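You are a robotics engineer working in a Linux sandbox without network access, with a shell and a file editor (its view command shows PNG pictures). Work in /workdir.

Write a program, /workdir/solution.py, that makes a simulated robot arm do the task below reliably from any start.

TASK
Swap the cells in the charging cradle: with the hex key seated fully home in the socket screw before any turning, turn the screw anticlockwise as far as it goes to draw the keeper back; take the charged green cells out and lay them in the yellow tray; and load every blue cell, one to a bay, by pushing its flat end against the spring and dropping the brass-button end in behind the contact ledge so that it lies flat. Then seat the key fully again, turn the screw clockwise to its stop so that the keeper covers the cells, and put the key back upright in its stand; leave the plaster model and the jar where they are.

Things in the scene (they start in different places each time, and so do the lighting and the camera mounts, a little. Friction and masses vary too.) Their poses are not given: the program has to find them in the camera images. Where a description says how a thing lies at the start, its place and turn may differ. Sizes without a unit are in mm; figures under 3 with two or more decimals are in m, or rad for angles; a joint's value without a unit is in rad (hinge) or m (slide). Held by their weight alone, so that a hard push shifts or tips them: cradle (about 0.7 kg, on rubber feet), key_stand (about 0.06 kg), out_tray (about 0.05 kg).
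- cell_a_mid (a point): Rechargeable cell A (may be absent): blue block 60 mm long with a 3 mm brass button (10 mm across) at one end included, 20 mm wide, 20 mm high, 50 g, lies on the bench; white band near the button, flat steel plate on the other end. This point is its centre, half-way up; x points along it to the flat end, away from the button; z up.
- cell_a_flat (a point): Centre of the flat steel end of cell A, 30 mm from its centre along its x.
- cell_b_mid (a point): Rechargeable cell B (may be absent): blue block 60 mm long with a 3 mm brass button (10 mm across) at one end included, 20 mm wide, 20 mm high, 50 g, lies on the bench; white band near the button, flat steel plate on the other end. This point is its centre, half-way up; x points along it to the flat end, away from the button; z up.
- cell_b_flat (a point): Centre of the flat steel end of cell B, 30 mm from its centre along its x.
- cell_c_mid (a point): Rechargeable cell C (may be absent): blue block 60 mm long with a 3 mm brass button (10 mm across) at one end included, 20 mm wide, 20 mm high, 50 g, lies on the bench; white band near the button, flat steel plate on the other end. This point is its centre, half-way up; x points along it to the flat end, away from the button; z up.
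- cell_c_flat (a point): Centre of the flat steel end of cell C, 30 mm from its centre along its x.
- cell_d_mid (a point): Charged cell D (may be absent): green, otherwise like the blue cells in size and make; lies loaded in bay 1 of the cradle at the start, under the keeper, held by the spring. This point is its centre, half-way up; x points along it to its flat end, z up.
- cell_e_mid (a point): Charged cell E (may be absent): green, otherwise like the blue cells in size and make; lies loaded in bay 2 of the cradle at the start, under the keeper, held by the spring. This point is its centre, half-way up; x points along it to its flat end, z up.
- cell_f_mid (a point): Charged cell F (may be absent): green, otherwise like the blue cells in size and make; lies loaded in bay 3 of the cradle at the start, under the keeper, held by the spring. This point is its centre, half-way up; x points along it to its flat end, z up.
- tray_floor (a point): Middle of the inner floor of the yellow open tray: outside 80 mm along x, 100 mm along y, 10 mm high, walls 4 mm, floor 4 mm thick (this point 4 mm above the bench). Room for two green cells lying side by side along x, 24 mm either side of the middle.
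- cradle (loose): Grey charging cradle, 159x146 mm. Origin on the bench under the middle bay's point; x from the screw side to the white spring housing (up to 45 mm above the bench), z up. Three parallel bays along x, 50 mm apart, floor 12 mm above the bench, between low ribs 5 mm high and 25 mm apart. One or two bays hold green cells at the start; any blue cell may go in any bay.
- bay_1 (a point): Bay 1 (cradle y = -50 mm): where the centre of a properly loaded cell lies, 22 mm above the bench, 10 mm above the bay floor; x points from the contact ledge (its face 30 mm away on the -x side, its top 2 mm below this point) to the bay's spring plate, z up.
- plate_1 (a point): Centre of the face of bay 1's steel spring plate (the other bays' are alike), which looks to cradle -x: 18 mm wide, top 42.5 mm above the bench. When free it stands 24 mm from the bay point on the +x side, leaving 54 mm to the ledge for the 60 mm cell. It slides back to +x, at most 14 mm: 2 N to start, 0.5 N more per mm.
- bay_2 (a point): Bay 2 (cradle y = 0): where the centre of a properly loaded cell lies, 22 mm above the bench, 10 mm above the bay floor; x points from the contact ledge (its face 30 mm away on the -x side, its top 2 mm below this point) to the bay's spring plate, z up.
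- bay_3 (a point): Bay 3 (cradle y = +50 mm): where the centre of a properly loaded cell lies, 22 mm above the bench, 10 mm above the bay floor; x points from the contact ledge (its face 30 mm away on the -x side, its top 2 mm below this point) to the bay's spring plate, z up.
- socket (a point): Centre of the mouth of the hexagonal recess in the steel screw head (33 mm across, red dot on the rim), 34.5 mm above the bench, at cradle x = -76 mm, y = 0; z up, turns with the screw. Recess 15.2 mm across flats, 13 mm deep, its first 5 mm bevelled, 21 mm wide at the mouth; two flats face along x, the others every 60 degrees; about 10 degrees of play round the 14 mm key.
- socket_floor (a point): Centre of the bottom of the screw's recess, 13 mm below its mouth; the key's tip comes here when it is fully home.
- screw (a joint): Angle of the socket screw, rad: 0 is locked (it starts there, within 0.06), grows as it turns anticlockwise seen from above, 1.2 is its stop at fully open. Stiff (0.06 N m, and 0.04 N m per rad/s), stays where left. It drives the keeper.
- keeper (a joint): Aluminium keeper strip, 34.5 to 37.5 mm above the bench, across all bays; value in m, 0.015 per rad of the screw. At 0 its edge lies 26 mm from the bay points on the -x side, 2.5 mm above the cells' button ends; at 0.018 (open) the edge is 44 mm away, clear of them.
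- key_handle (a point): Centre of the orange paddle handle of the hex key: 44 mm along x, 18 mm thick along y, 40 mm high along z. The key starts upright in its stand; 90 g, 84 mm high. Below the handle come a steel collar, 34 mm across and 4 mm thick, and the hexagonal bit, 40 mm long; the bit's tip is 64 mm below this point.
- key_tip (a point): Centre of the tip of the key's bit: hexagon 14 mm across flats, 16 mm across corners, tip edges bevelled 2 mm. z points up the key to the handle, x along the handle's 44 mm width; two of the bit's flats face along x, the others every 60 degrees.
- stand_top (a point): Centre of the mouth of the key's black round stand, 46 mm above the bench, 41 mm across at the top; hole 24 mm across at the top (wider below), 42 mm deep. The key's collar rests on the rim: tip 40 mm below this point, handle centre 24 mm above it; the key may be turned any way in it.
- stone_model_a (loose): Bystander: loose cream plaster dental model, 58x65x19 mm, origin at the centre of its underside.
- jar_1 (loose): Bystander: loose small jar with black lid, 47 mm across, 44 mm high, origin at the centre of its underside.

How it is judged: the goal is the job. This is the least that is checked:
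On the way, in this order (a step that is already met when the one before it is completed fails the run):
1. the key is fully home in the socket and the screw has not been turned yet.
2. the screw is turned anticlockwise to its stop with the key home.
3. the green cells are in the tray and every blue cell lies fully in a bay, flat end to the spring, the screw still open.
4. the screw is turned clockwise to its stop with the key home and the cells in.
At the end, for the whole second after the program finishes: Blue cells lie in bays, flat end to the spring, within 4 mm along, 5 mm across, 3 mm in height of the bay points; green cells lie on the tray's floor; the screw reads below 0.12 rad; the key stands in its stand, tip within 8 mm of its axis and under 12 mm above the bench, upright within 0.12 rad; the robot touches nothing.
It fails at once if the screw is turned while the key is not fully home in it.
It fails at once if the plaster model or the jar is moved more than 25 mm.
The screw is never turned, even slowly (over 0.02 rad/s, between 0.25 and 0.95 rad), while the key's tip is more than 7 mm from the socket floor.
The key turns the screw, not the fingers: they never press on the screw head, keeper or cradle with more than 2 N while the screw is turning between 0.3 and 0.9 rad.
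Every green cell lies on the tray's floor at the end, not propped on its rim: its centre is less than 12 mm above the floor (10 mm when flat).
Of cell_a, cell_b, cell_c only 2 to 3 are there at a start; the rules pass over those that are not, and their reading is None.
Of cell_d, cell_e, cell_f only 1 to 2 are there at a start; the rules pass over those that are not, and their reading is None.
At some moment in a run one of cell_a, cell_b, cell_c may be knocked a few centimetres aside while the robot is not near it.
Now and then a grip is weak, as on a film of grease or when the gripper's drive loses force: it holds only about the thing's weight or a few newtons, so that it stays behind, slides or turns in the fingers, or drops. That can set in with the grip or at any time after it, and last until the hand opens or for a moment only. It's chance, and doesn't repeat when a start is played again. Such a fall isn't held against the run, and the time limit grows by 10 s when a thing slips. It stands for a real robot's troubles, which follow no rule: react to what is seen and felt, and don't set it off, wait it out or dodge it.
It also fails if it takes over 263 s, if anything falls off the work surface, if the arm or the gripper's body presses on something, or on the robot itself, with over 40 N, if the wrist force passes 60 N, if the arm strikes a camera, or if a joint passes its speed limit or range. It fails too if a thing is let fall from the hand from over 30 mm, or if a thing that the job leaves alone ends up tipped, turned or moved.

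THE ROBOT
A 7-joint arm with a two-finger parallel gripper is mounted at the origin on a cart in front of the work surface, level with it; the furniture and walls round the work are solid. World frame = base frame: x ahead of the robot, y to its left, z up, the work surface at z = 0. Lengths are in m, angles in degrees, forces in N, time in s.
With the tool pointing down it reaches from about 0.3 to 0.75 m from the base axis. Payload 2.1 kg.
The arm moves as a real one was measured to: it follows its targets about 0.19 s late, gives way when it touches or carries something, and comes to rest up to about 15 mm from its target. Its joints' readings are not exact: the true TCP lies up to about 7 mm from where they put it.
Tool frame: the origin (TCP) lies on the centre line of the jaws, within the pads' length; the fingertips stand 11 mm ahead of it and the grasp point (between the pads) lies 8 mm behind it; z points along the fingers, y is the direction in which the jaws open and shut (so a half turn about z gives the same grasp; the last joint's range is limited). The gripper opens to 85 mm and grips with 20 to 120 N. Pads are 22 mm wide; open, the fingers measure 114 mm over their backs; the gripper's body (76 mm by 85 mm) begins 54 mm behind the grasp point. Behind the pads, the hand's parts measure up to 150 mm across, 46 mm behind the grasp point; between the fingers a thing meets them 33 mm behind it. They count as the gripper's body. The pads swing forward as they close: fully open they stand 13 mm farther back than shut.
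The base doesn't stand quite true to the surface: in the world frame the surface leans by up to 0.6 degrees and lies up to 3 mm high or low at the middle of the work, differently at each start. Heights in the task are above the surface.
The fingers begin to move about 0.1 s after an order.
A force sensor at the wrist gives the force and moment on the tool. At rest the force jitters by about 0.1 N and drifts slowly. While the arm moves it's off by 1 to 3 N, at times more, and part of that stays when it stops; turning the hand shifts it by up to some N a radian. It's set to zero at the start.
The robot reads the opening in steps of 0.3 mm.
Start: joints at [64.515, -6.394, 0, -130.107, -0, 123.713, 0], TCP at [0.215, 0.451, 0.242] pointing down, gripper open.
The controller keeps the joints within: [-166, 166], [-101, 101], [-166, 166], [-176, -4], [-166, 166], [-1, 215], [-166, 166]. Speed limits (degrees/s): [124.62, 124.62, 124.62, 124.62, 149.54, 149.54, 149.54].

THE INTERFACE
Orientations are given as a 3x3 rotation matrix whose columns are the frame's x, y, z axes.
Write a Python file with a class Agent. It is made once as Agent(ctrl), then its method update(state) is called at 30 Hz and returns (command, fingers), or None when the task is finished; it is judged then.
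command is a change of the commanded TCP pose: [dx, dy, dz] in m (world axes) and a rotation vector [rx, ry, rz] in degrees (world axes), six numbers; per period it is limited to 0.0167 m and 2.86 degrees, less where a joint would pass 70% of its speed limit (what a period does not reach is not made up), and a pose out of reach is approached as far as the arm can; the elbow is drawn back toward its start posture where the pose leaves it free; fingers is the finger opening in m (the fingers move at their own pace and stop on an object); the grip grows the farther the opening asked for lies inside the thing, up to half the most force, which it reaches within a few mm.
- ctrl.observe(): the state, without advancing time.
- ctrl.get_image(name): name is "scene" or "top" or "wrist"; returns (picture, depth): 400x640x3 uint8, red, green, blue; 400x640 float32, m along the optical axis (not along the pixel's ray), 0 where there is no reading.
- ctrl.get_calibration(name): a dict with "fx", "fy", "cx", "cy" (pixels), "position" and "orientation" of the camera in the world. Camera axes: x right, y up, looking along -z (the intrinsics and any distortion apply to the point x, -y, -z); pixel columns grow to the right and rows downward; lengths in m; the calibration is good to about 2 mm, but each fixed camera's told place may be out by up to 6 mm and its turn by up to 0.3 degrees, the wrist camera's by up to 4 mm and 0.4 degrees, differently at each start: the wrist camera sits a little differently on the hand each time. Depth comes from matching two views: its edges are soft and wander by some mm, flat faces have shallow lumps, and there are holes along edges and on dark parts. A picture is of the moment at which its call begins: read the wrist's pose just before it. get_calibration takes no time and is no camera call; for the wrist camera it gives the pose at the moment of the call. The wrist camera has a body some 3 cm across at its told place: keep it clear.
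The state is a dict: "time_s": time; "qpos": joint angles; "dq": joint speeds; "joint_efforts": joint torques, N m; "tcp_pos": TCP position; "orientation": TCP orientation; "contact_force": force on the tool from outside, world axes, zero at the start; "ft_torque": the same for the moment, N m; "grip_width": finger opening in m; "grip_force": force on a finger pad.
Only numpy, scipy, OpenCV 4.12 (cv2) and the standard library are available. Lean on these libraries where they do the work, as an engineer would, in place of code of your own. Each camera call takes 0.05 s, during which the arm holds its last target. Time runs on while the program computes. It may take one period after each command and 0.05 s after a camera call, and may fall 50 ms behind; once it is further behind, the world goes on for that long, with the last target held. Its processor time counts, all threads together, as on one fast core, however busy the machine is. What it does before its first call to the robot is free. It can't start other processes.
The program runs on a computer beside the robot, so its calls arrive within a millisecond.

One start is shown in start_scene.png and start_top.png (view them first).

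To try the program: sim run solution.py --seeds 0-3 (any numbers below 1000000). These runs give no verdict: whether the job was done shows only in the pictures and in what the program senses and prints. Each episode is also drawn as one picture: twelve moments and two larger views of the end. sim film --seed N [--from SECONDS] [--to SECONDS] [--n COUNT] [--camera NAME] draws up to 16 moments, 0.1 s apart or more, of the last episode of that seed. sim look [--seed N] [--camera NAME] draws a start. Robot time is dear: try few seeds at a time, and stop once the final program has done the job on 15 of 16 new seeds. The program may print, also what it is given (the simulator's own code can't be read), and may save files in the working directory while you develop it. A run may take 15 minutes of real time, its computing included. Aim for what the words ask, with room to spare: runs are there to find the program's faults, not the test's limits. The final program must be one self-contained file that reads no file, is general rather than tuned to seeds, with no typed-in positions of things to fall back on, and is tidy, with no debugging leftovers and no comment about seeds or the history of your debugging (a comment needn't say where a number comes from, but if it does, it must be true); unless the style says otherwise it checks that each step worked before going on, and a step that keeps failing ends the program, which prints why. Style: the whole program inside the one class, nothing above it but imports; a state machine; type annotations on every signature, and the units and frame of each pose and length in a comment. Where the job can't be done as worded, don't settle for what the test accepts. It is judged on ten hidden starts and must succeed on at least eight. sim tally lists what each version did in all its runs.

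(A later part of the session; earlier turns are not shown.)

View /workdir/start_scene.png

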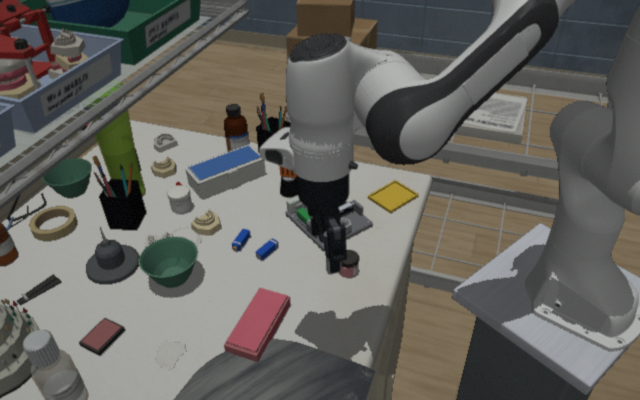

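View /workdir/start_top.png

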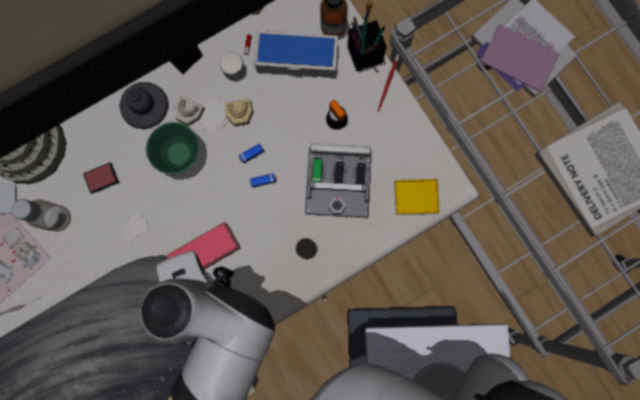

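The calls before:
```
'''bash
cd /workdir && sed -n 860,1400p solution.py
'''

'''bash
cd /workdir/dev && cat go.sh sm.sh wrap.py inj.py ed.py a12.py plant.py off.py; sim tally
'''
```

```text
        self.fingers = opening
        widths: deque = deque(maxlen=5)
        for step in range(45):
            yield
            widths.append(self.state["grip_width"])
            if step > 8 and max(widths) - min(widths) < 0.0005:
                return

    def _wait(self, seconds: float) -> Steps:
        for _ in range(round(seconds / self.PERIOD)):
            yield

    def _dropped(self) -> bool:
        return bool(self.carried) and self.state["grip_width"] < 2 * self.half[1] - 0.005

    def _anchor(self) -> None:
        """Stop pushing and hold the position where the hand now is."""
        self._jump(self._shifted(self.goal, self.tcp[:3, 3] - self.goal[:3, 3]))
        self.soft[:] = False
        self.push = np.zeros(3)
        self.integral = self.unloaded

    def _jump(self, goal: np.ndarray) -> None:
        """Take the TCP pose `goal` as one that is already reached."""
        self.goal = self.expected = goal
        self.recent.extend([goal] * 3)
        self.last_error = np.zeros(6)

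    def _sense(self, state: dict) -> None:
        self.state = state
        self.tcp = self._pose(state["tcp_pos"])         # pose, world
        self.tcp[:3, :3] = state["orientation"]
        self.forces.append(np.r_[state["contact_force"], state["ft_torque"]])
        self.wrench = np.mean(self.forces, axis=0)      # N and N m, world

    def _watch_grip(self) -> None:
        """Note a grip that loses its force, and where the held key is."""
        if self.carried and self.state["grip_force"] < self.FIRM:
            self.slipped = True
        if self.carried == "orange" and not self._dropped():
            self.key_spot = (self.tcp @ self.held)[:3, 3]

    def _servo(self) -> np.ndarray:
        """Return the command that makes the soft, sticky arm follow `self.goal`.

        To the goal are added a PID term on the error from an ideal lagging arm, a lead for the
        arm's inertia, and the deflection that overcomes most of the joints' friction and exerts
        `self.push`.
        """
        jacobian, stiffness = self._arm_model()
        inverse = np.linalg.pinv(jacobian)
        velocity = self._twist(self.goal, self.recent[-1]) / self.PERIOD
        self.recent.append(self.goal)
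        error = self._twist(self.expected, self.tcp)
        error[:3] *= ~self.soft
        self.expected = self._twisted(self.expected, 0.32 * self._twist(self.recent[0], self.expected))
        joints, change = inverse @ error, inverse @ (error - self.last_error)     # rad
        self.last_error = error
        speeding = 0.4 * (velocity - self.pace)
        self.pace = self.pace + speeding

        calm = 1 / (1 + (np.linalg.norm(self.pace * (1, 1, 1, 0.1, 0.1, 0.1)) / 0.1) ** 2)
        growth = 3.0 * calm * self.PERIOD * jacobian @ np.clip(joints, -0.006, 0.006)
        self.integral = np.clip(self.integral + growth, self.unloaded - self.MAX_INTEGRAL,
                                self.unloaded + self.MAX_INTEGRAL)
        torque = (self.FRICTION_AID * np.tanh(joints / self.FRICTION_BAND + 45 * inverse @ velocity)
                  + jacobian[:3].T @ self.push)
        offset = self.integral + jacobian @ (0.5 * np.clip(joints, -0.02, 0.02)
                                             + 1.8 * np.clip(change, -0.002, 0.002)
                                             + np.linalg.solve(stiffness, torque))
        offset[:3] += 0.28 * speeding[:3]
        step = self._twist(self._twisted(self.goal, offset), self.sent)
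        step /= max(1.0, np.linalg.norm(step[:3]) / 0.0165, np.linalg.norm(step[3:]) / 0.049,
                    np.abs(inverse @ step / self.JOINT_STEP).max())
        self.sent = self._twisted(self.sent, step)
        return np.r_[step[:3], np.degrees(step[3:])]

    def _arm_model(self) -> tuple[np.ndarray, np.ndarray]:
        """Return the TCP's Jacobian (world) and the arm's joint stiffness matrix (N m/rad)."""
        frame, frames = np.eye(4), []
        for (a, d, quarter), angle in zip(self.LINKS, np.radians(self.state["qpos"])):
            c, s = 1 - abs(quarter), quarter
            link = np.array([[1, 0, 0, a], [0, c, -s, 0], [0, s, c, 0], [0, 0, 0, 1]])
            frame = frame @ link @ self._pose((0, 0, d), angle)
            frames.append(frame)
        axes, origins = np.array(frames)[:, :3, 2], np.array(frames)[:, :3, 3]
        at_tcp, at_flange = (np.hstack([np.cross(axes, point - origins), axes]).T
                             for point in (self.tcp[:3, 3], origins[-1] + self.FLANGE * axes[-1]))
        return at_tcp, self.JOINT_STIFFNESS + at_flange.T @ self.FLANGE_STIFFNESS @ at_flange

    # ------------------------------------------------------------------ vision

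    def _look(self, camera: str = "wrist") -> View:
        self._sense(self.ctrl.observe())
        calibration = self.ctrl.get_calibration(camera)
        picture, depth = self.ctrl.get_image(camera)
        return self._make_view(camera, calibration, picture, depth)

    def _make_view(self, camera: str, calibration: dict, picture: np.ndarray,
                   depth: np.ndarray) -> View:
        fx, fy, cx, cy = lens = np.array([calibration[name] for name in ("fx", "fy", "cx", "cy")])
        eye = self._pose(calibration["position"])
        eye[:3, :3] = calibration["orientation"]
        if camera == "wrist":
            eye = self._shifted(eye, self.tcp[:3, :3] @ self.mount_error)
        rows, columns = np.indices(depth.shape, np.float32)
        rays = cv2.transform(cv2.merge([columns, rows, np.ones_like(rows)]),
                             eye[:3, :3] @ [[1 / fx, 0, -cx / fx], [0, -1 / fy, cy / fy], [0, 0, -1]])
        points = rays * depth[..., None] + eye[:3, 3].astype(np.float32)
        bench = self._fit_bench(points[::6, ::6][depth[::6, ::6] > 0])
        if camera == "wrist":
            self.bench = bench
        height = cv2.transform(points, np.linalg.inv(bench)[2:3])
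        height[depth == 0] = np.nan
        picture = cv2.GaussianBlur(picture, (3, 3), 0.6)
        bare = picture[::6, ::6][np.abs(height[::6, ::6]) < 0.002]
        if len(bare) > 200:     # take the light's tint out, by the nearly white bench
            tint = np.median(bare, axis=0) / (1.03, 1.0, 0.98)
            picture = cv2.transform(picture, np.diag(np.clip(tint.mean() / tint, 0.85, 1.15)))
        hsv = cv2.cvtColor(picture, cv2.COLOR_RGB2HSV)
        return self.View(hsv, lens, eye, self.tcp, rays, depth, points, bench, height)

    def _fit_bench(self, points: np.ndarray) -> np.ndarray:
        """Return a pose whose xy plane is the lowest large plane near the known bench."""
        points = points[np.abs(self._into(self.bench, points)[:, 2]) < 0.025]
        if len(points) < 300:
            return self.bench
        rest = self._into(self.bench, points)[:, 2]
        rest = rest - np.percentile(rest, 25)
        design = np.c_[points[:, :2], np.ones(len(points))]
        for band in (0.004, 0.004, 0.003, 0.002, 0.002):
            inliers = np.abs(rest) < band
            plane = np.linalg.lstsq(design[inliers], points[inliers, 2], rcond=None)[0]
            rest = points[:, 2] - design @ plane
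        return self._twisted(self._pose((0, 0, plane[2])), np.array([0, 0, 0, plane[1], -plane[0], 0]))

    def _calibrate_mount(self) -> None:
        """Find how far the wrist camera sits from its told place, from the open pads."""
        self.mount_error = np.zeros(3)
        readings = []
        for _ in range(3):
            view = self._look()
            points = self._into(view.tcp, view.points[(view.depth > 0) & (view.depth < 0.2)])
            eye = self._into(view.tcp, view.eye[:3, 3])
            for side in (1, -1):
                pad = points[(points[:, 2] > -0.03) & (points[:, 2] < 0.02) & (points[:, 1] * side > 0)]
                flat = pad[:, 2] < -0.012
                inner = flat & (np.abs(pad[:, 0]) < 0.006) & (np.abs(pad[:, 1] * side - 0.0425) < 0.006)
                self._require(inner.sum() > 50, "the fingers are not in the wrist view")
                y = np.median(pad[inner, 1])
                across = (pad[:, 1] - y) * side
                x = np.median(pad[flat & (across > 0.002) & (across < 0.0055), 0])
                outline = eye + (pad - eye) * ((x - eye[0]) / (pad[:, 0] - eye[0]))[:, None]
                across = (outline[:, 1] - y) * side
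                z = np.sort(outline[(across > 0.001) & (across < 0.0055), 2])[-5]
                readings.append((x, y, z))
        self.mount_error = (self.PAD_SIDE, 0, self.PAD_OUTLINE) - np.mean(readings, axis=0)

    def _coloured(self, view: View, colour: str) -> np.ndarray:
        """Return the mask of the pixels that have a thing's colour, in shade and glare too."""
        low, high = self.HUES[colour]
        hue, saturation, value = cv2.split(view.hsv)
        tinted = (hue >= low) & (hue <= high) & (cv2.multiply(saturation, value, scale=1 / 255) > 16)
        strongest = cv2.dilate(saturation * tinted, np.ones((7, 7), np.uint8))
        return tinted & (saturation > np.clip(np.float32(0.58) * strongest, 72, 115))

    def _blobs(self, view: View, colour: str) -> list[tuple[np.ndarray, np.ndarray]]:
        """Return mask and middle (m, world) of the patches within reach that could be the thing of
        a colour, the largest first."""
        (least, most), (lowest, highest), palest = self.PATCHES[colour]
        low, high = self.HUES[colour]
        mask = self._coloured(view, colour) & ~(np.abs(view.height - 0.05) > 0.07)
        count, labels, stats, _ = cv2.connectedComponentsWithStats(mask.astype(np.uint8))
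        blobs = []
        for label in sorted(range(1, count), key=lambda k: -stats[k, cv2.CC_STAT_AREA]):
            if stats[label, cv2.CC_STAT_AREA] < 40:
                break
            blob = labels == label
            known = blob & (view.depth > 0)
            if known.sum() < 20:
                continue
            area = blob.sum() * (np.median(view.depth[known]) / view.lens[0]) ** 2
            middle = np.median(view.points[known], axis=0).astype(float)
            hue, saturation, _ = np.median(view.hsv[blob], axis=0)
            if (least < area < most and lowest < np.median(view.height[known]) < highest
                    and low + 1 < hue < high - 3 and saturation > palest
                    and 0.25 < math.hypot(*middle[:2]) < 0.79):
                blobs.append((blob, middle))
        return blobs

    def _spots(self, view: View, colour: str) -> list[np.ndarray]:
        """Return the rough places (m, world) of the things of a colour."""
        return [middle for _, middle in self._blobs(view, colour) if colour != "blue"
                or self._into(view.bench, middle)[2] < 0.03 or self._over_cradle(middle)]

    def _at_height(self, view: View, mask: np.ndarray, height: float) -> np.ndarray:
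        """Return where the masked pixels' rays are `height` (m) above the bench (m, world)."""
        rays = view.rays[mask]
        drop = height - self._into(view.bench, view.eye[:3, 3])[2]
        return view.eye[:3, 3] + rays * (drop / (rays @ view.bench[:3, 2]))[:, None]

    def _project(self, view: View, points: np.ndarray) -> np.ndarray:
        """Return column and row of points (m, world)."""
        local = self._into(view.eye, points)
        return local[:, :2] / -local[:, 2:] * view.lens[:2] * (1, -1) + view.lens[2:]

    def _find_cradle(self, view: View, near: Optional[np.ndarray] = None) -> None:
        """Measure the cradle's pose and the screw's angle. The cradle lies turned any way about
        `near` (m, world), or else about where it was last seen."""
        if near is None:
            cradle = self._match_cradle(view, self.cradle[:3, 3],
                                        self._yaw(self.cradle) + np.linspace(-0.28, 0.28, 9))
        else:
            cradle = self._match_cradle(view, near, np.arange(0, 2 * math.pi, 0.07))
        keeper = self._at_height(view, np.abs(view.height - self.KEEPER_TOP) < 0.0018, self.KEEPER_TOP)
        line = (0.0, -0.041)        # the keeper's middle line: x (m) as a polynomial in y, cradle frame
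        for band in (0.019, 0.011, 0.009):
            x, y, _ = self._into(cradle, keeper).T
            strip = (np.abs(x - np.polyval(line, y)) < band) & (np.abs(y) > 0.015) & (np.abs(y) < 0.056)
            self._require(min((y[strip] > 0).sum(), (y[strip] < 0).sum()) > 60, "no keeper in view")
            line = np.polyfit(y[strip], x[strip], 1)
        middle = self._out_of(cradle, (line[1], 0, 0))
        pivot = self._pose((self.SOCKET_X, 0, 0))
        self.cradle = self._on_socket(view, cradle @ pivot @ self._pose(yaw=-line[0]) @ np.linalg.inv(pivot))
        hue, saturation, value = cv2.split(view.hsv)
        red = ((hue < 7) | (hue > 172)) & (saturation > 110) & (value > 35)
        dot = self._into(self.cradle @ pivot, self._at_height(view, red, self.SOCKET_MOUTH))[:, :2]
        dot = dot[np.abs(np.linalg.norm(dot, axis=1) - 0.0145) < 0.004]
        angles = [(self.KEEPER_SHUT - self._into(self.cradle, middle)[0]) / self.KEEPER_PITCH]
        if len(dot) > 2:
            angles.append(self._azimuth(dot.mean(axis=0)))
        self.screw = float(np.mean(angles))
        self._say(f"cradle {self.cradle[:3, 3] * 1000} {math.degrees(self._yaw(self.cradle)):.2f} screw {np.array(angles)}")

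    def _on_socket(self, view: View, cradle: np.ndarray) -> np.ndarray:
        """Return the cradle's pose shifted so that its socket lies where the view shows it: half-way
        between the middles of the recess and of the whole head."""
        recess = self._at_height(view, (view.height > 0.018) & (view.height < 0.030), 0.030)
        rim = self._at_height(view, (view.height >= 0.030) & (view.height < 0.0365), 0.031)
        for reach in (0.014, 0.012, 0.012, 0.012):
            hole, ring = (self._into(cradle, points)[:, :2] - (self.SOCKET_X, 0) for points in (recess, rim))
            hole = hole[np.linalg.norm(hole, axis=1) < reach]
            ring = ring[(np.abs(ring) < (0.018, 0.021)).all(axis=1)]
            self._require(len(hole) > 40 and len(ring) > 150, "no socket in view")
            middle = (hole.mean(axis=0) + np.vstack([hole, ring]).mean(axis=0)) / 2
            cradle = cradle @ self._pose((*middle, 0))
        return self._shifted(cradle, (0, 0, -self._into(view.bench, cradle[:3, 3])[2]))

    def _match_cradle(self, view: View, near: np.ndarray, yaws: np.ndarray) -> np.ndarray:
        """Return the cradle's pose to a few mm, by matching its relief against a height map
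        round `near` (m, world) at each of the `yaws` (rad)."""
        cell, half, size = 0.003, 66, 41     # m per map cell; half sizes of map and template in cells
        frame = self._on_bench(near, 0.0, view.bench)
        local = self._into(frame, view.points[::2, ::2][view.height[::2, ::2] < 0.05])
        index = np.rint(local[:, :2] / cell).astype(int) + half
        inside = ((index >= 0) & (index <= 2 * half)).all(axis=1)
        relief = np.zeros((2 * half + 1, 2 * half + 1, 2), np.float32)
< truncated lines 258-267 >
...corner = cv2.minMaxLoc(
                cv2.matchTemplate(relief, template.astype(np.float32), cv2.TM_CCORR))
            best = max(best, (score, yaw, corner))
        score, yaw, (column, row) = best
        self._require(score > 1500, "no cradle in view")
        return frame @ self._pose(((row + size - half) * cell, (column + size - half) * cell, 0), yaw)

    def _find_tray(self, view: View) -> bool:
        """Measure the tray's pose; return whether all of it was seen."""
        blobs = self._blobs(view, "yellow")
        self._require(blobs, "no tray in view")
        local = self._into(view.bench, self._at_height(view, blobs[0][0], 0.009))
        middle, sides, angle = cv2.minAreaRect(local[:, :2].astype(np.float32) * 1000)
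        yaw = math.radians(angle + (90 if sides[0] > sides[1] else 0))
        self.tray = view.bench @ self._pose((middle[0] / 1000, middle[1] / 1000, 0), yaw)
        if abs(self._wrist_turn(self.tray)) > math.pi / 2:
            self.tray = self.tray @ self._pose(yaw=math.pi)
        return bool(np.abs(np.sort(sides) - (80, 100)).max() < 5)

    def _find_stand(self, view: View) -> None:
        """Measure the middle of the empty stand's mouth anew, if its whole rim is in the view."""
        rim = view.points[np.abs(view.height - self.STAND_TOP) < 0.0025].astype(float)
        middle = self.stand[:2]
        for reach in (0.04, 0.028, 0.024, 0.024):
            ring = rim[np.linalg.norm(rim[:, :2] - middle, axis=1) < reach]
            if len(ring) < 150:
                return
            middle = ring[:, :2].mean(axis=0)
        moments = cv2.moments(cv2.convexHull(ring[:, :2].astype(np.float32) * 1000))
        self._say(f"stand moved {(np.array([moments['m10'], moments['m01']]) / moments['m00'] - self.stand[:2] * 1000)} area {moments['m00']:.0f}")
        if 1080 < moments["m00"] < 1550:        # mm2
            self.stand = np.array([moments["m10"] / moments["m00"] / 1000,
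                                   moments["m01"] / moments["m00"] / 1000, ring[:, 2].mean()])

    def _find_key(self, view: View) -> Optional[np.ndarray]:
        """Return the key's pose, whichever way it lies, or None."""
        # Points on the collar and the bit, m, key frame: they tell which way the handle points.
        steel = np.array([(radius * math.cos(angle), radius * math.sin(angle), z)
                          for radius, z in [(0.017, -0.022), (0.014, -0.020), (0.014, -0.024)]
                          + [(0.007, z) for z in np.linspace(-0.03, -0.06, 5)]
                          for angle in np.linspace(0, 2 * math.pi, 16, endpoint=False)])
        found = []
        for blob, _ in self._blobs(view, "orange"):
            top = np.nanpercentile(view.height[blob], 90)
            local = self._into(view.bench, view.points[blob & (view.height > top - 0.012)])
            middle, _, angle = cv2.minAreaRect(local[:, :2].astype(np.float32) * 1000)
            for order in itertools.permutations(range(3)):
                axes = np.eye(4)
                axes[:3, :3] = np.eye(3)[:, order] * np.linalg.det(np.eye(3)[:, order])
                below = np.abs(axes[2, :3]) @ self.HANDLE
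                guess = view.bench @ self._pose((middle[0] / 1000, middle[1] / 1000, top - below),
                                                math.radians(angle)) @ axes
                handle, misfit = self._fit_box(view, blob, self.HANDLE, guess)
                for key in (handle, handle @ self.DOWN) if misfit < 0.0015 else ():
                    points = self._out_of(key, steel)
                    beyond = self._pixels(view, view.depth, points, 0.0) + self._into(view.eye, points)[:, 2]
                    support = np.sum(np.abs(beyond) < 0.003) - 2 * np.sum(beyond > 0.006)
                    found.append((support - 50000 * misfit, key))
        return max(found, key=lambda option: option[0])[1] if found else None

    def _pixels(self, view: View, layer: np.ndarray, points: np.ndarray, outside: Any) -> np.ndarray:
        """Return a per-pixel layer's values at points (m, world); `outside` beyond the picture."""
        pixels = np.rint(self._project(view, points)).astype(int)
        inside = pixels.clip(0, np.array(layer.shape[::-1]) - 1)
        return np.where((inside == pixels).all(axis=1), layer[inside[:, 1], inside[:, 0]], outside)

    def _find_cells(self, view: View, colour: str) -> list[np.ndarray]:
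        """Return the poses of the cells of a colour that are in full view."""
        cells, coloured = [], self._coloured(view, colour)
        for blob, _ in self._blobs(view, colour):
            points = view.points[blob & (view.depth > 0)].astype(float)
            along = np.linalg.svd(points - points.mean(axis=0), full_matrices=False)[2][0]
            guess = self._pose(points.mean(axis=0), math.atan2(along[1], along[0]), -math.asin(along[2]))
            guess = guess @ self._pose((0, 0, np.percentile(self._into(guess, points)[:, 2], 70) - 0.01))
            # The patch ends at the white band; the strip beyond the band shows the button's end.
            beyond = coloured & ~blob & (view.depth > 0)
            local = self._into(guess, view.points[beyond])
            strip = (np.abs(local) < (0.042, 0.014, 0.016)).all(axis=1) & (np.abs(local[:, 0]) > 0.02)
            ends = np.array([(local[strip, 0] < 0).sum(), (local[strip, 0] > 0).sum()])
            if ends.max() < 8 + 2 * ends.min():
                continue
            if ends[1] > ends[0]:
                guess = guess @ self._pose(yaw=math.pi)
            beyond[beyond] = strip & ((local[:, 0] > 0) == (ends[1] > ends[0]))
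            cell, misfit = self._fit_box(view, blob | beyond, self.CELL,
                                         guess @ self._pose((-0.004, 0, 0)), bare_end=True)
            if misfit < 0.0015:
                cells.append(cell)
        return cells

    def _fit_box(self, view: View, mask: np.ndarray, half: np.ndarray, guess: np.ndarray,
                 bare_end: bool = False) -> tuple[np.ndarray, float]:
        """Fit a box of half sizes `half` (m) to a patch's depth and outline; return its pose, level
        unless clearly tilted, and the misfit (m). A `bare_end` at +x lacks the patch's colour."""
        core = cv2.erode(mask.astype(np.uint8), np.ones((3, 3), np.uint8)) > 0
        points = view.points[core & (view.depth > 0)].astype(float)
        if len(points) < 30:
            return guess, math.inf
        points = points[::len(points) // 250 + 1]
        angles = np.linspace(0, 2 * math.pi, 90, endpoint=False)
        directions = np.array([np.cos(angles), np.sin(angles)])
        outline = (cv2.convexHull(cv2.findNonZero(mask.astype(np.uint8)))[:, 0] @ directions).max(axis=0)
        pixel = np.median(view.depth[core]) / view.lens[0]     # m
        signs = np.array(list(itertools.product((-1, 1), repeat=3)))
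        facing = signs * self._into(guess, view.eye[:3, 3]) > half
        if bare_end:
            facing[signs[:, 0] > 0, 0] = False
        corners = signs[facing.any(axis=1)] * (half - self.BEVEL)

        def residuals(pose: np.ndarray) -> np.ndarray:
            drawn = (self._project(view, self._out_of(pose, corners)) @ directions).max(axis=0)
            rim = (drawn - outline) * pixel + self.BEVEL
            inset = np.clip(rim.mean(), 0, 2.5 * pixel)        # blur hides the patch's very edge
            return np.r_[self._box_distance(self._into(pose, points), half), rim - inset]

        def flat(values: np.ndarray) -> np.ndarray:
            return view.bench @ self._pose(values[:3], values[3])

        options = dict(loss="soft_l1", f_scale=0.0007, ftol=1e-3, max_nfev=25)
        free = least_squares(lambda twist: residuals(self._twisted(guess, twist)), np.zeros(6),
                             x_scale=[0.001] * 3 + [0.03] * 3, **options)
        pose = self._twisted(guess, free.x)
        level = least_squares(lambda values: residuals(flat(values)),
                              np.r_[self._into(view.bench, pose[:3, 3]), self._yaw(pose)],
                              x_scale=[0.001] * 3 + [0.03], **options)
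        if level.cost < 1.3 * free.cost:
            return flat(level.x), float(np.abs(level.fun).mean())
        return pose, float(np.abs(free.fun).mean())

    def _check_hold(self, fresh: bool = False) -> View:
        """Measure the held thing's pose in the hand and return the view used. Unless the grip is
        `fresh`, a change counts as a slip."""
        view, half = self._look(), self.half
        core = cv2.erode(self._coloured(view, self.carried).astype(np.uint8), np.ones((5, 5), np.uint8))
        points = self._into(view.tcp, view.points[(core > 0) & (view.depth > 0)])
        reach = 0.02 + 2.2 * half[2]        # m from the TCP along the fingers
        points = points[(np.abs(points) < (0.055, half[1] - 0.002, reach)).all(axis=1)]
        if len(points) < 100 or self._dropped():
            self.carried = None
            raise self.Fault("the thing is not in the hand")
        points = points[::len(points) // 300 + 1]

        def moved(change: np.ndarray) -> np.ndarray:
            return self.held @ self._pose((change[0], 0, change[1]), pitch=change[2])

        def residuals(change: np.ndarray) -> np.ndarray:
            local = self._into(moved(change), points)
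            # A cell's end towards the camera is always in view, which fixes its slide.
            near_end = np.sort(local[:, 0])[3] + half[0] if self.carried != "orange" else 0.0
            return np.r_[self._box_distance(local[:, ::2], half[::2]), [near_end] * 10,
                         change * (0.1, 0.1, 0.004)]

        # Start from the known pose, and from a little behind the middle of what is seen.
        x, _, z = self._into(self.held, points.mean(axis=0) + (0.005, 0, 0.008))
        fits = [least_squares(residuals, start, loss="soft_l1", f_scale=0.0005,
                              x_scale=(0.001, 0.001, 0.03), ftol=1e-3, max_nfev=30)
                for start in ((0, 0, 0), (x, z, 0), (x, z, -0.45), (x, z, 0.45))]
        change = min(fits, key=lambda fit: fit.cost).x
        self._say(f"hold {change * (1000, 1000, 57.3)} n {len(points)} grip {self.state['grip_force']:.0f}")
        if abs(change[2]) < 0.03:
            change[2] = 0.0
        if not fresh and (math.hypot(*change[:2]) > 0.002 or abs(change[2]) > 0.06):
            self._say("the held thing has moved in the fingers")
            self.slipped = True
        self.held = moved(change)
        return view

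    # ------------------------------------------------------------------ geometry

    def _held_pitch(self) -> float:
        """Return the held thing's turn (rad) about the jaws' axis from square with the hand."""
        return math.atan2(-self.held[2, 0], self.held[0, 0])

    def _holding(self, pose: np.ndarray) -> np.ndarray:
        """Return the TCP pose that puts the held thing at `pose`."""
        return pose @ np.linalg.inv(self.held)

    def _upright(self, height: float, ahead: float = 0.0) -> np.ndarray:
        """Return the pose of an upright key with its tip at x `ahead` and z `height` (m), in
        whatever frame these are given."""
        return self._pose((ahead, 0, height + self.KEY_LENGTH))

    def _tip(self, key: np.ndarray) -> np.ndarray:
        """Return the tip (m) of the key at pose `key`, in the same frame."""
        return self._out_of(key, (0, 0, -self.KEY_LENGTH))

    def _on_bench(self, point: np.ndarray, yaw: float, bench: Optional[np.ndarray] = None) -> np.ndarray:
        """Return the pose on the bench under `point` (m, world), turned by `yaw` (rad)."""
        bench = self.bench if bench is None else bench
        return bench @ self._pose((*self._into(bench, point)[:2], 0), yaw)

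    def _wrist_turn(self, pose: np.ndarray) -> float:
        """Return a pose's yaw from the arm's azimuth there (rad): the last joint's share."""
        return self._wrap(self._yaw(pose) - self._azimuth(pose[:3, 3]))

    def _swung(self, pose: np.ndarray, pivot: np.ndarray, turn: np.ndarray) -> np.ndarray:
        """Return `pose` turned about `pivot` (m, world) by the rotation vector `turn` (rad, world)."""
        return self._twisted(self._pose(pivot), np.r_[0, 0, 0, turn]) @ self._shifted(pose, -pivot)

    @staticmethod
    def _pose(position: Any = (0, 0, 0), yaw: float = 0.0, pitch: float = 0.0) -> np.ndarray:
        """Return the pose at `position` (m), turned about z and then its own y (rad)."""
        cy, sy, cp, sp = math.cos(yaw), math.sin(yaw), math.cos(pitch), math.sin(pitch)
        return np.array([[cy * cp, -sy, cy * sp, position[0]], [sy * cp, cy, sy * sp, position[1]],
                         [-sp, 0, cp, position[2]], [0, 0, 0, 1]], float)

    @staticmethod
    def _shifted(pose: np.ndarray, shift: Any) -> np.ndarray:
        """Return `pose` moved by `shift` (m, world)."""
        moved = pose.copy()
        moved[:3, 3] += shift
        return moved

    @staticmethod
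    def _twisted(pose: np.ndarray, twist: np.ndarray) -> np.ndarray:
        """Return `pose` moved by a shift (m) and a rotation vector (rad), world axes."""
        moved = pose.copy()
        moved[:3, 3] += twist[:3]
        moved[:3, :3] = cv2.Rodrigues(np.asarray(twist[3:], float))[0] @ pose[:3, :3]
        return moved

    @staticmethod
    def _twist(end: np.ndarray, start: np.ndarray) -> np.ndarray:
        """Return shift (m) and rotation vector (rad) from one pose to another, world axes."""
        return np.r_[end[:3, 3] - start[:3, 3],
                     Rotation.from_matrix(end[:3, :3] @ start[:3, :3].T).as_rotvec()]

    @staticmethod
    def _into(pose: np.ndarray, points: Any) -> np.ndarray:
        """Return points (m, parent frame) in the frame of `pose`."""
        return (points - pose[:3, 3]) @ pose[:3, :3]

    @staticmethod
    def _out_of(pose: np.ndarray, points: Any) -> np.ndarray:
        """Return points (m, frame of `pose`) in its parent frame."""
        return points @ pose[:3, :3].T + pose[:3, 3]

    @classmethod
    def _box_distance(cls, points: np.ndarray, half: np.ndarray) -> np.ndarray:
        """Return the signed distances (m) of points (m, box frame) from a box's surface."""
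        excess = np.abs(points) - half + cls.BEVEL
        outside = np.linalg.norm(np.maximum(excess, 0), axis=1)
        return outside + np.minimum(excess.max(axis=1), 0) - cls.BEVEL

    @staticmethod
    def _gap(first: np.ndarray, second: np.ndarray) -> float:
        """Return the horizontal distance (m) between two points (m, world)."""
        return math.hypot(first[0] - second[0], first[1] - second[1])

    @staticmethod
    def _yaw(pose: np.ndarray) -> float:
        return math.atan2(pose[1, 0], pose[0, 0])

    @staticmethod
    def _azimuth(point: np.ndarray) -> float:
        return math.atan2(point[1], point[0])

    @staticmethod
    def _wrap(angle: float) -> float:
        return math.remainder(angle, 2 * math.pi)
```

```text
cd /workdir; cat solution.py dev/wrap.py $2 > dev/run.py; sim run dev/run.py --seeds $1 > out.txt 2>&1
awk '/^seed [0-9]+:/{s=$2; sub(":","",s)} /FILE/{print "rm -rf data/r_" s "; mv",$2,"data/r_" s}' out.txt | sh
grep -vE '^ +[0-9.]+ s  (hold|cradle|[a-z_]+$)|FILE|drawn|printed' /workdir/out.txt

import pickle as _pk, time as _tm, os as _os
np.set_printoptions(precision=2,suppress=True)
_Base=Agent
class Agent(_Base):
    def __init__(s,ctrl):
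        s._d='/workdir/data/tmp_%d'%int(_tm.time()*1e6); _os.mkdir(s._d); s._f=open(s._d+'/log','wb'); s._n=0; s._w=False; print('FILE',s._d); super().__init__(ctrl)
    def _make_view(s,camera,cal,im,dep):
        s._n+=1
        with open(s._d+'/p%03d'%s._n,'wb') as f: _pk.dump((camera,s.state,cal,im,dep,dict(mount_error=s.mount_error,cradle=s.cradle,held=s.held,carried=s.carried,bench=s.bench,stand=s.stand,tray=s.tray)),f)
        return super()._make_view(camera,cal,im,dep)
    def update(s,st):
        r=super().update(st); _pk.dump((st,s.goal,s.sent,s.fingers,s.soft.copy()),s._f); s._f.flush()
        w=bool(s.carried) and st['grip_force']<40 and st['grip_width']<.021 and s.fingers<.015 and abs(st['grip_width']-getattr(s,'_gw',0))<.001; s._gw=st['grip_width']
        if w!=s._w: s._say('WEAK %s %.1f w %.1f'%(w,st['grip_force'],st['grip_width']*1e3)); s._w=w
        return r

import random as _r
_B2=Agent
class Agent(_B2):
    def __init__(s,ctrl):
        super().__init__(ctrl); s._todo=dict(PLAN); s._cur=None; s._t0=0; s._open=0
    def _say(s,t):
        if t.replace('_','').isalpha(): s._cur=t; s._t0=s.state['time_s']
        super()._say(t)
    def update(s,st):
        r=super().update(st)
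        if r is None: return r
        if s._cur in s._todo and s.carried and st['time_s']-s._t0>s._todo[s._cur]:
            del s._todo[s._cur]; s._open=5; s._say('INJECT DROP at %s'%(s._into(s.cradle,st['tcp_pos'])*1e3)); s._gw0=st['grip_width']
        if s._open: s._open-=1; return r[0],s._gw0+.005
        return r
PLAN={_r.choice(['inspect_screw','stow_key']):_r.uniform(.4,1.4),'lay_in_tray':_r.uniform(.2,1.2),'load_bay':_r.uniform(.5,2.5)}
import re
P='/workdir/solution.py'
def rep(a,b,n=1):
    s=open(P).read(); assert s.count(a)>=1,('missing',a); assert n==0 or s.count(a)==n,('count',s.count(a),a); open(P,'w').write(s.replace(a,b))
def fn(name,new):
    s=open(P).read(); m=re.search(r'^    def %s\(.*?(?=^    (def |@|# ---)|\Z)'%name,s,re.S|re.M); assert m,name
    open(P,'w').write(s[:m.start()]+(new.strip('\n')+'\n\n' if new else '')+s[m.end():])
import tune2
from off import *
from plant import *
for seed,t0 in((1,31.5),(2,26.2)):
  S,P=load(seed); held=[p for p in P if p[1]['time_s']<t0][-1][5]['held']
  for cam,st,cal,im,dep,ex in [p for p in P if p[1]['time_s']>t0][:3]:
    a=Agent(Ctl(st,{cam:(cal,im,dep)})); a.__dict__.update(ex); a.half=a.HANDLE; a.held=held; a._check_hold(); held=a.held
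for seed,t in((3,27.3),(4,14.2),(4,32.1)):
    S,P=load(seed); cam,st,cal,im,dep,ex=min(P,key=lambda p:abs(p[1]['time_s']-t))
    a=Agent(Ctl(st,{cam:(cal,im,dep)})); a.__dict__.update(ex); v=a._look(); k=a._find_key(v); print(pp(k)); t=time.process_time()
    try: b=a._key_berth(v,k); print('berth',b[:3,3],np.degrees(a._azimuth(b[:3,2])),time.process_time()-t,a._clashes(a._without_key(a._obstacles(v),k),a._key_grasp(v,b,.88),.06))
    except a.Fault as e: print(e)
def trial(r,turn,az=.4):
    pl=Plant(); pl.W[2]=-1.2; Q=[]
    def st(): s=pl.state(); s.update(contact_force=np.zeros(3),ft_torque=np.zeros(3),grip_width=.085,grip_force=60,time_s=0); return s
    class C: observe=staticmethod(st)
    a=Agent(C); E=[]
    def prog():
        p=np.array([r*np.cos(az),r*np.sin(az),0])
        for g in(a._pose(p+[0,0,.16],az),a._pose(p+[0,0,.1],az+turn,.9),a._pose(p+[0,0,.02],az+turn,.9),a._pose(p+[0,0,.14],az+turn,.9),a._pose((.66,.2,.14),.3,-.9),a._pose((.66,.2,.07),.3,-.9)):
            yield from a._move(g@a.DOWN); yield from a._wait(.5); E.append(np.linalg.norm(a._twist(a.goal,a.tcp)[:3])*1e3)
    a.machine=prog(); V=[]
    while (c:=a.update(st())) is not None: pl.step(c[0]); Q.append(np.degrees(pl.q)); V.append(np.degrees(abs(pl.v)))
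    print(r,turn,'min',np.min(Q,0).round(),'max',np.max(Q,0).round(),'v',np.max(V).round(),np.round(E,1))
for r in(.36,.5,.66):
    for turn in(-2.15,-1.55,-.9,.9,2.15): trial(r,turn)
from model import *
Kq=np.diag([40,30,50,25,35,25,10.]);Kx=np.diag([400,400,400,15,15,15.]);Dq=np.diag([4,6,5,5,3,2,1.]);Dx=np.diag([37,37,37,2,2,2.])
FR=np.array([.85,1.08,.55,.93,1.12,.6,.4]); Q0=np.radians([64.515,-6.394,0,-130.107,0,123.713,0])
class Plant:
    def __init__(s,q=Q0,fr=FR,bias=np.zeros(7),delay=2,kn=.04):
        s.q=q.copy();s.v=np.zeros(7);s.qd=q.copy();s.buf=[q.copy()]*(delay+1);s.fr=fr;s.bias=bias;s.kn=kn;s.tf=np.zeros(7)
        s.p,s.R=fk(q,.2694)[:2]; s.W=np.zeros(6)
    def state(s):
        p,R,J,_=fk(s.q,.2694); return dict(tcp_pos=p,orientation=R,qpos=np.degrees(s.q),dq=np.degrees(s.v))
    def step(s,d,dt=1/30):
        s.p=s.p+d[:3]; s.R=Ro.from_rotvec(d[3:],degrees=True).as_matrix()@s.R
        for it in range(1):
            p,R,J,_=fk(s.qd,.2694); Ji=np.linalg.pinv(J)
            s.qd=s.qd+Ji@np.r_[s.p-p,Ro.from_matrix(s.R@R.T).as_rotvec()]+(it==0)*s.kn*(np.eye(7)-Ji@J)[:,2]*(0-s.qd[2])
        s.buf=s.buf[1:]+[s.qd.copy()]
        s.n=getattr(s,'n',-1)+1
        if s.n%8==0: s.M=dyn(s.q)[0]
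        M=s.M; J=fk(s.q,.2694)[2]; Jf=J.copy(); Jf[:3]+=np.cross(J[3:].T,[0,0,.1624]).T; K=Kq+Jf.T@Kx@Jf; D=Dq+Jf.T@Dx@Jf
        n=5;h=dt/n; Ai=np.linalg.inv(M+h*D)
        for k in range(n):
            v=Ai@(M@s.v+h*(K@(s.buf[0]-s.q)+s.bias+J.T@s.W+s.tf))
            for it in range(4):
                for j in range(7):
                    new=min(max(s.tf[j]-v[j]/(h*Ai[j,j]),-s.fr[j]),s.fr[j]); v=v+Ai[:,j]*h*(new-s.tf[j]); s.tf[j]=new
            s.v=v; s.q=s.q+h*v
if __name__=='__main__':
    log,pics=pickle.load(open('/workdir/data/p1.pkl','rb'))
    t=np.array([l[0]['time_s'] for l in log]); P=np.array([l[0]['tcp_pos'] for l in log]); C=np.array([l[1] for l in log]); Q=np.array([l[0]['qpos'] for l in log])
    for delay,kn in((1,.01),(2,.005),(2,.02),(2,.01)):
        pl=Plant(delay=delay,kn=kn); S=[];q=[]
        for i,l in enumerate(log):
            S.append(pl.state()['tcp_pos']); q.append(np.degrees(pl.q))
            pl.step(np.r_[l[1]-pl.p,Ro.from_matrix(l[2]@pl.R.T).as_rotvec(degrees=True)],t[i+1]-t[i] if i+1<len(t) else .03)
        S=np.array(S);print(delay,kn,(S-P).std(0)*1e3,(np.array(q)-Q).std(0))
    plot(t,[(a,np.clip(np.c_[P[:,i]-C[:,i],S[:,i]-C[:,i]]*1e3,-15,15)) for i,a in enumerate('xyz')]+[('q3',np.c_[Q[:,2],np.array(q)[:,2]])])
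import sys,time; sys.path.insert(0,'/workdir')
from util import *
from solution import Agent
class Ctl:
    def __init__(s,st,views): s.st=st; s.v=views
    def observe(s): return s.st
    def get_calibration(s,n): return s.v[n][0]
    def get_image(s,n): return s.v[n][1:]
def pp(T): return '%s yaw %.1f tilt %.1f'%(np.round(T[:3,3]*1e3,1),np.degrees(Agent._yaw(T)),np.degrees(np.arccos(min(1,T[2,2]))))
if __name__=='__main__':
  for s in range(20):
    d=pickle.load(open(f'/workdir/data/p0_{s}.pkl','rb')); a=Agent(Ctl(d['st'],d)); a._calibrate_mount(); v=a._look('top')
    print(s,a.mount_error*1e3,{c:[tuple((x*1e3).astype(int).tolist()) for x in a._spots(v,c)] for c in a.HUES})
  d=pickle.load(open(f'/workdir/data/p0_0.pkl','rb')); a=Agent(Ctl(d['st'],d)); a._calibrate_mount(); me=a.mount_error
  log,pics=pickle.load(open('/workdir/data/p1.pkl','rb'))
  for nm,st,cal,im,dep in pics:
    a.ctrl=Ctl(st,{'wrist':(cal,im,dep)}); print('==',nm)
    if nm[0]!='w': a._calibrate_mount(); print('mount',a.mount_error*1e3)
    a.mount_error=me; t=time.process_time(); v=a._look(); t1=time.process_time()
    try: a._find_cradle(v,np.array([.5,.2,0]))
    except a.Fault as e: print(e)
    t2=time.process_time()
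    for c in('blue','green'):
        for T in a._find_cells(v,c): print(c,pp(T),'h',a._into(v.bench,T[:3,3])[2]*1e3, a._into(a.cradle,T[:3,3])*1e3 if c=='green' else '')
    t3=time.process_time()
    k=a._find_key(v)
    if k is not None: print('key',pp(k),a._into(v.bench,k[:3,3])[2]*1e3)
    try: print('tray',a._find_tray(v),pp(a.tray))
    except a.Fault as e: pass
    print('t %.3f %.3f %.3f'%(t1-t,t2-t1,t3-t2))
version 1, dev/probe0.py: 2 runs, on seeds 0-1; peak wrist force 0 N, highest fall 0 mm, largest shift of a thing to be left alone 0 mm
version 2, dev/probe0.py: 20 runs, on seeds 0-19; peak wrist force 0 N, highest fall 0 mm, largest shift of a thing to be left alone 0 mm
version 3, dev/probe1.py: 1 runs, on seeds 0; peak wrist force 1 N, highest fall 0 mm, largest shift of a thing to be left alone 0 mm
version 4, dev/run.py: 1 runs, on seeds 0; peak wrist force 11 N, highest fall 0 mm, largest shift of a thing to be left alone 0 mm
version 5, dev/run.py: 2 runs, on seeds 0-1; peak wrist force 17 N, highest fall 0 mm, largest shift of a thing to be left alone 15 mm
version 6, dev/run.py: 2 runs, on seeds 0-1; peak wrist force 13 N, highest fall 0 mm, largest shift of a thing to be left alone 0 mm
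version 7, dev/run.py: 4 runs, on seeds 0-3; peak wrist force 10 N, highest fall 0 mm, largest shift of a thing to be left alone 0 mm
version 8, dev/run.py: 4 runs, on seeds 1-4; peak wrist force 8 N, highest fall 50 mm, largest shift of a thing to be left alone 0 mm
The program as it stands hasn't run.
```

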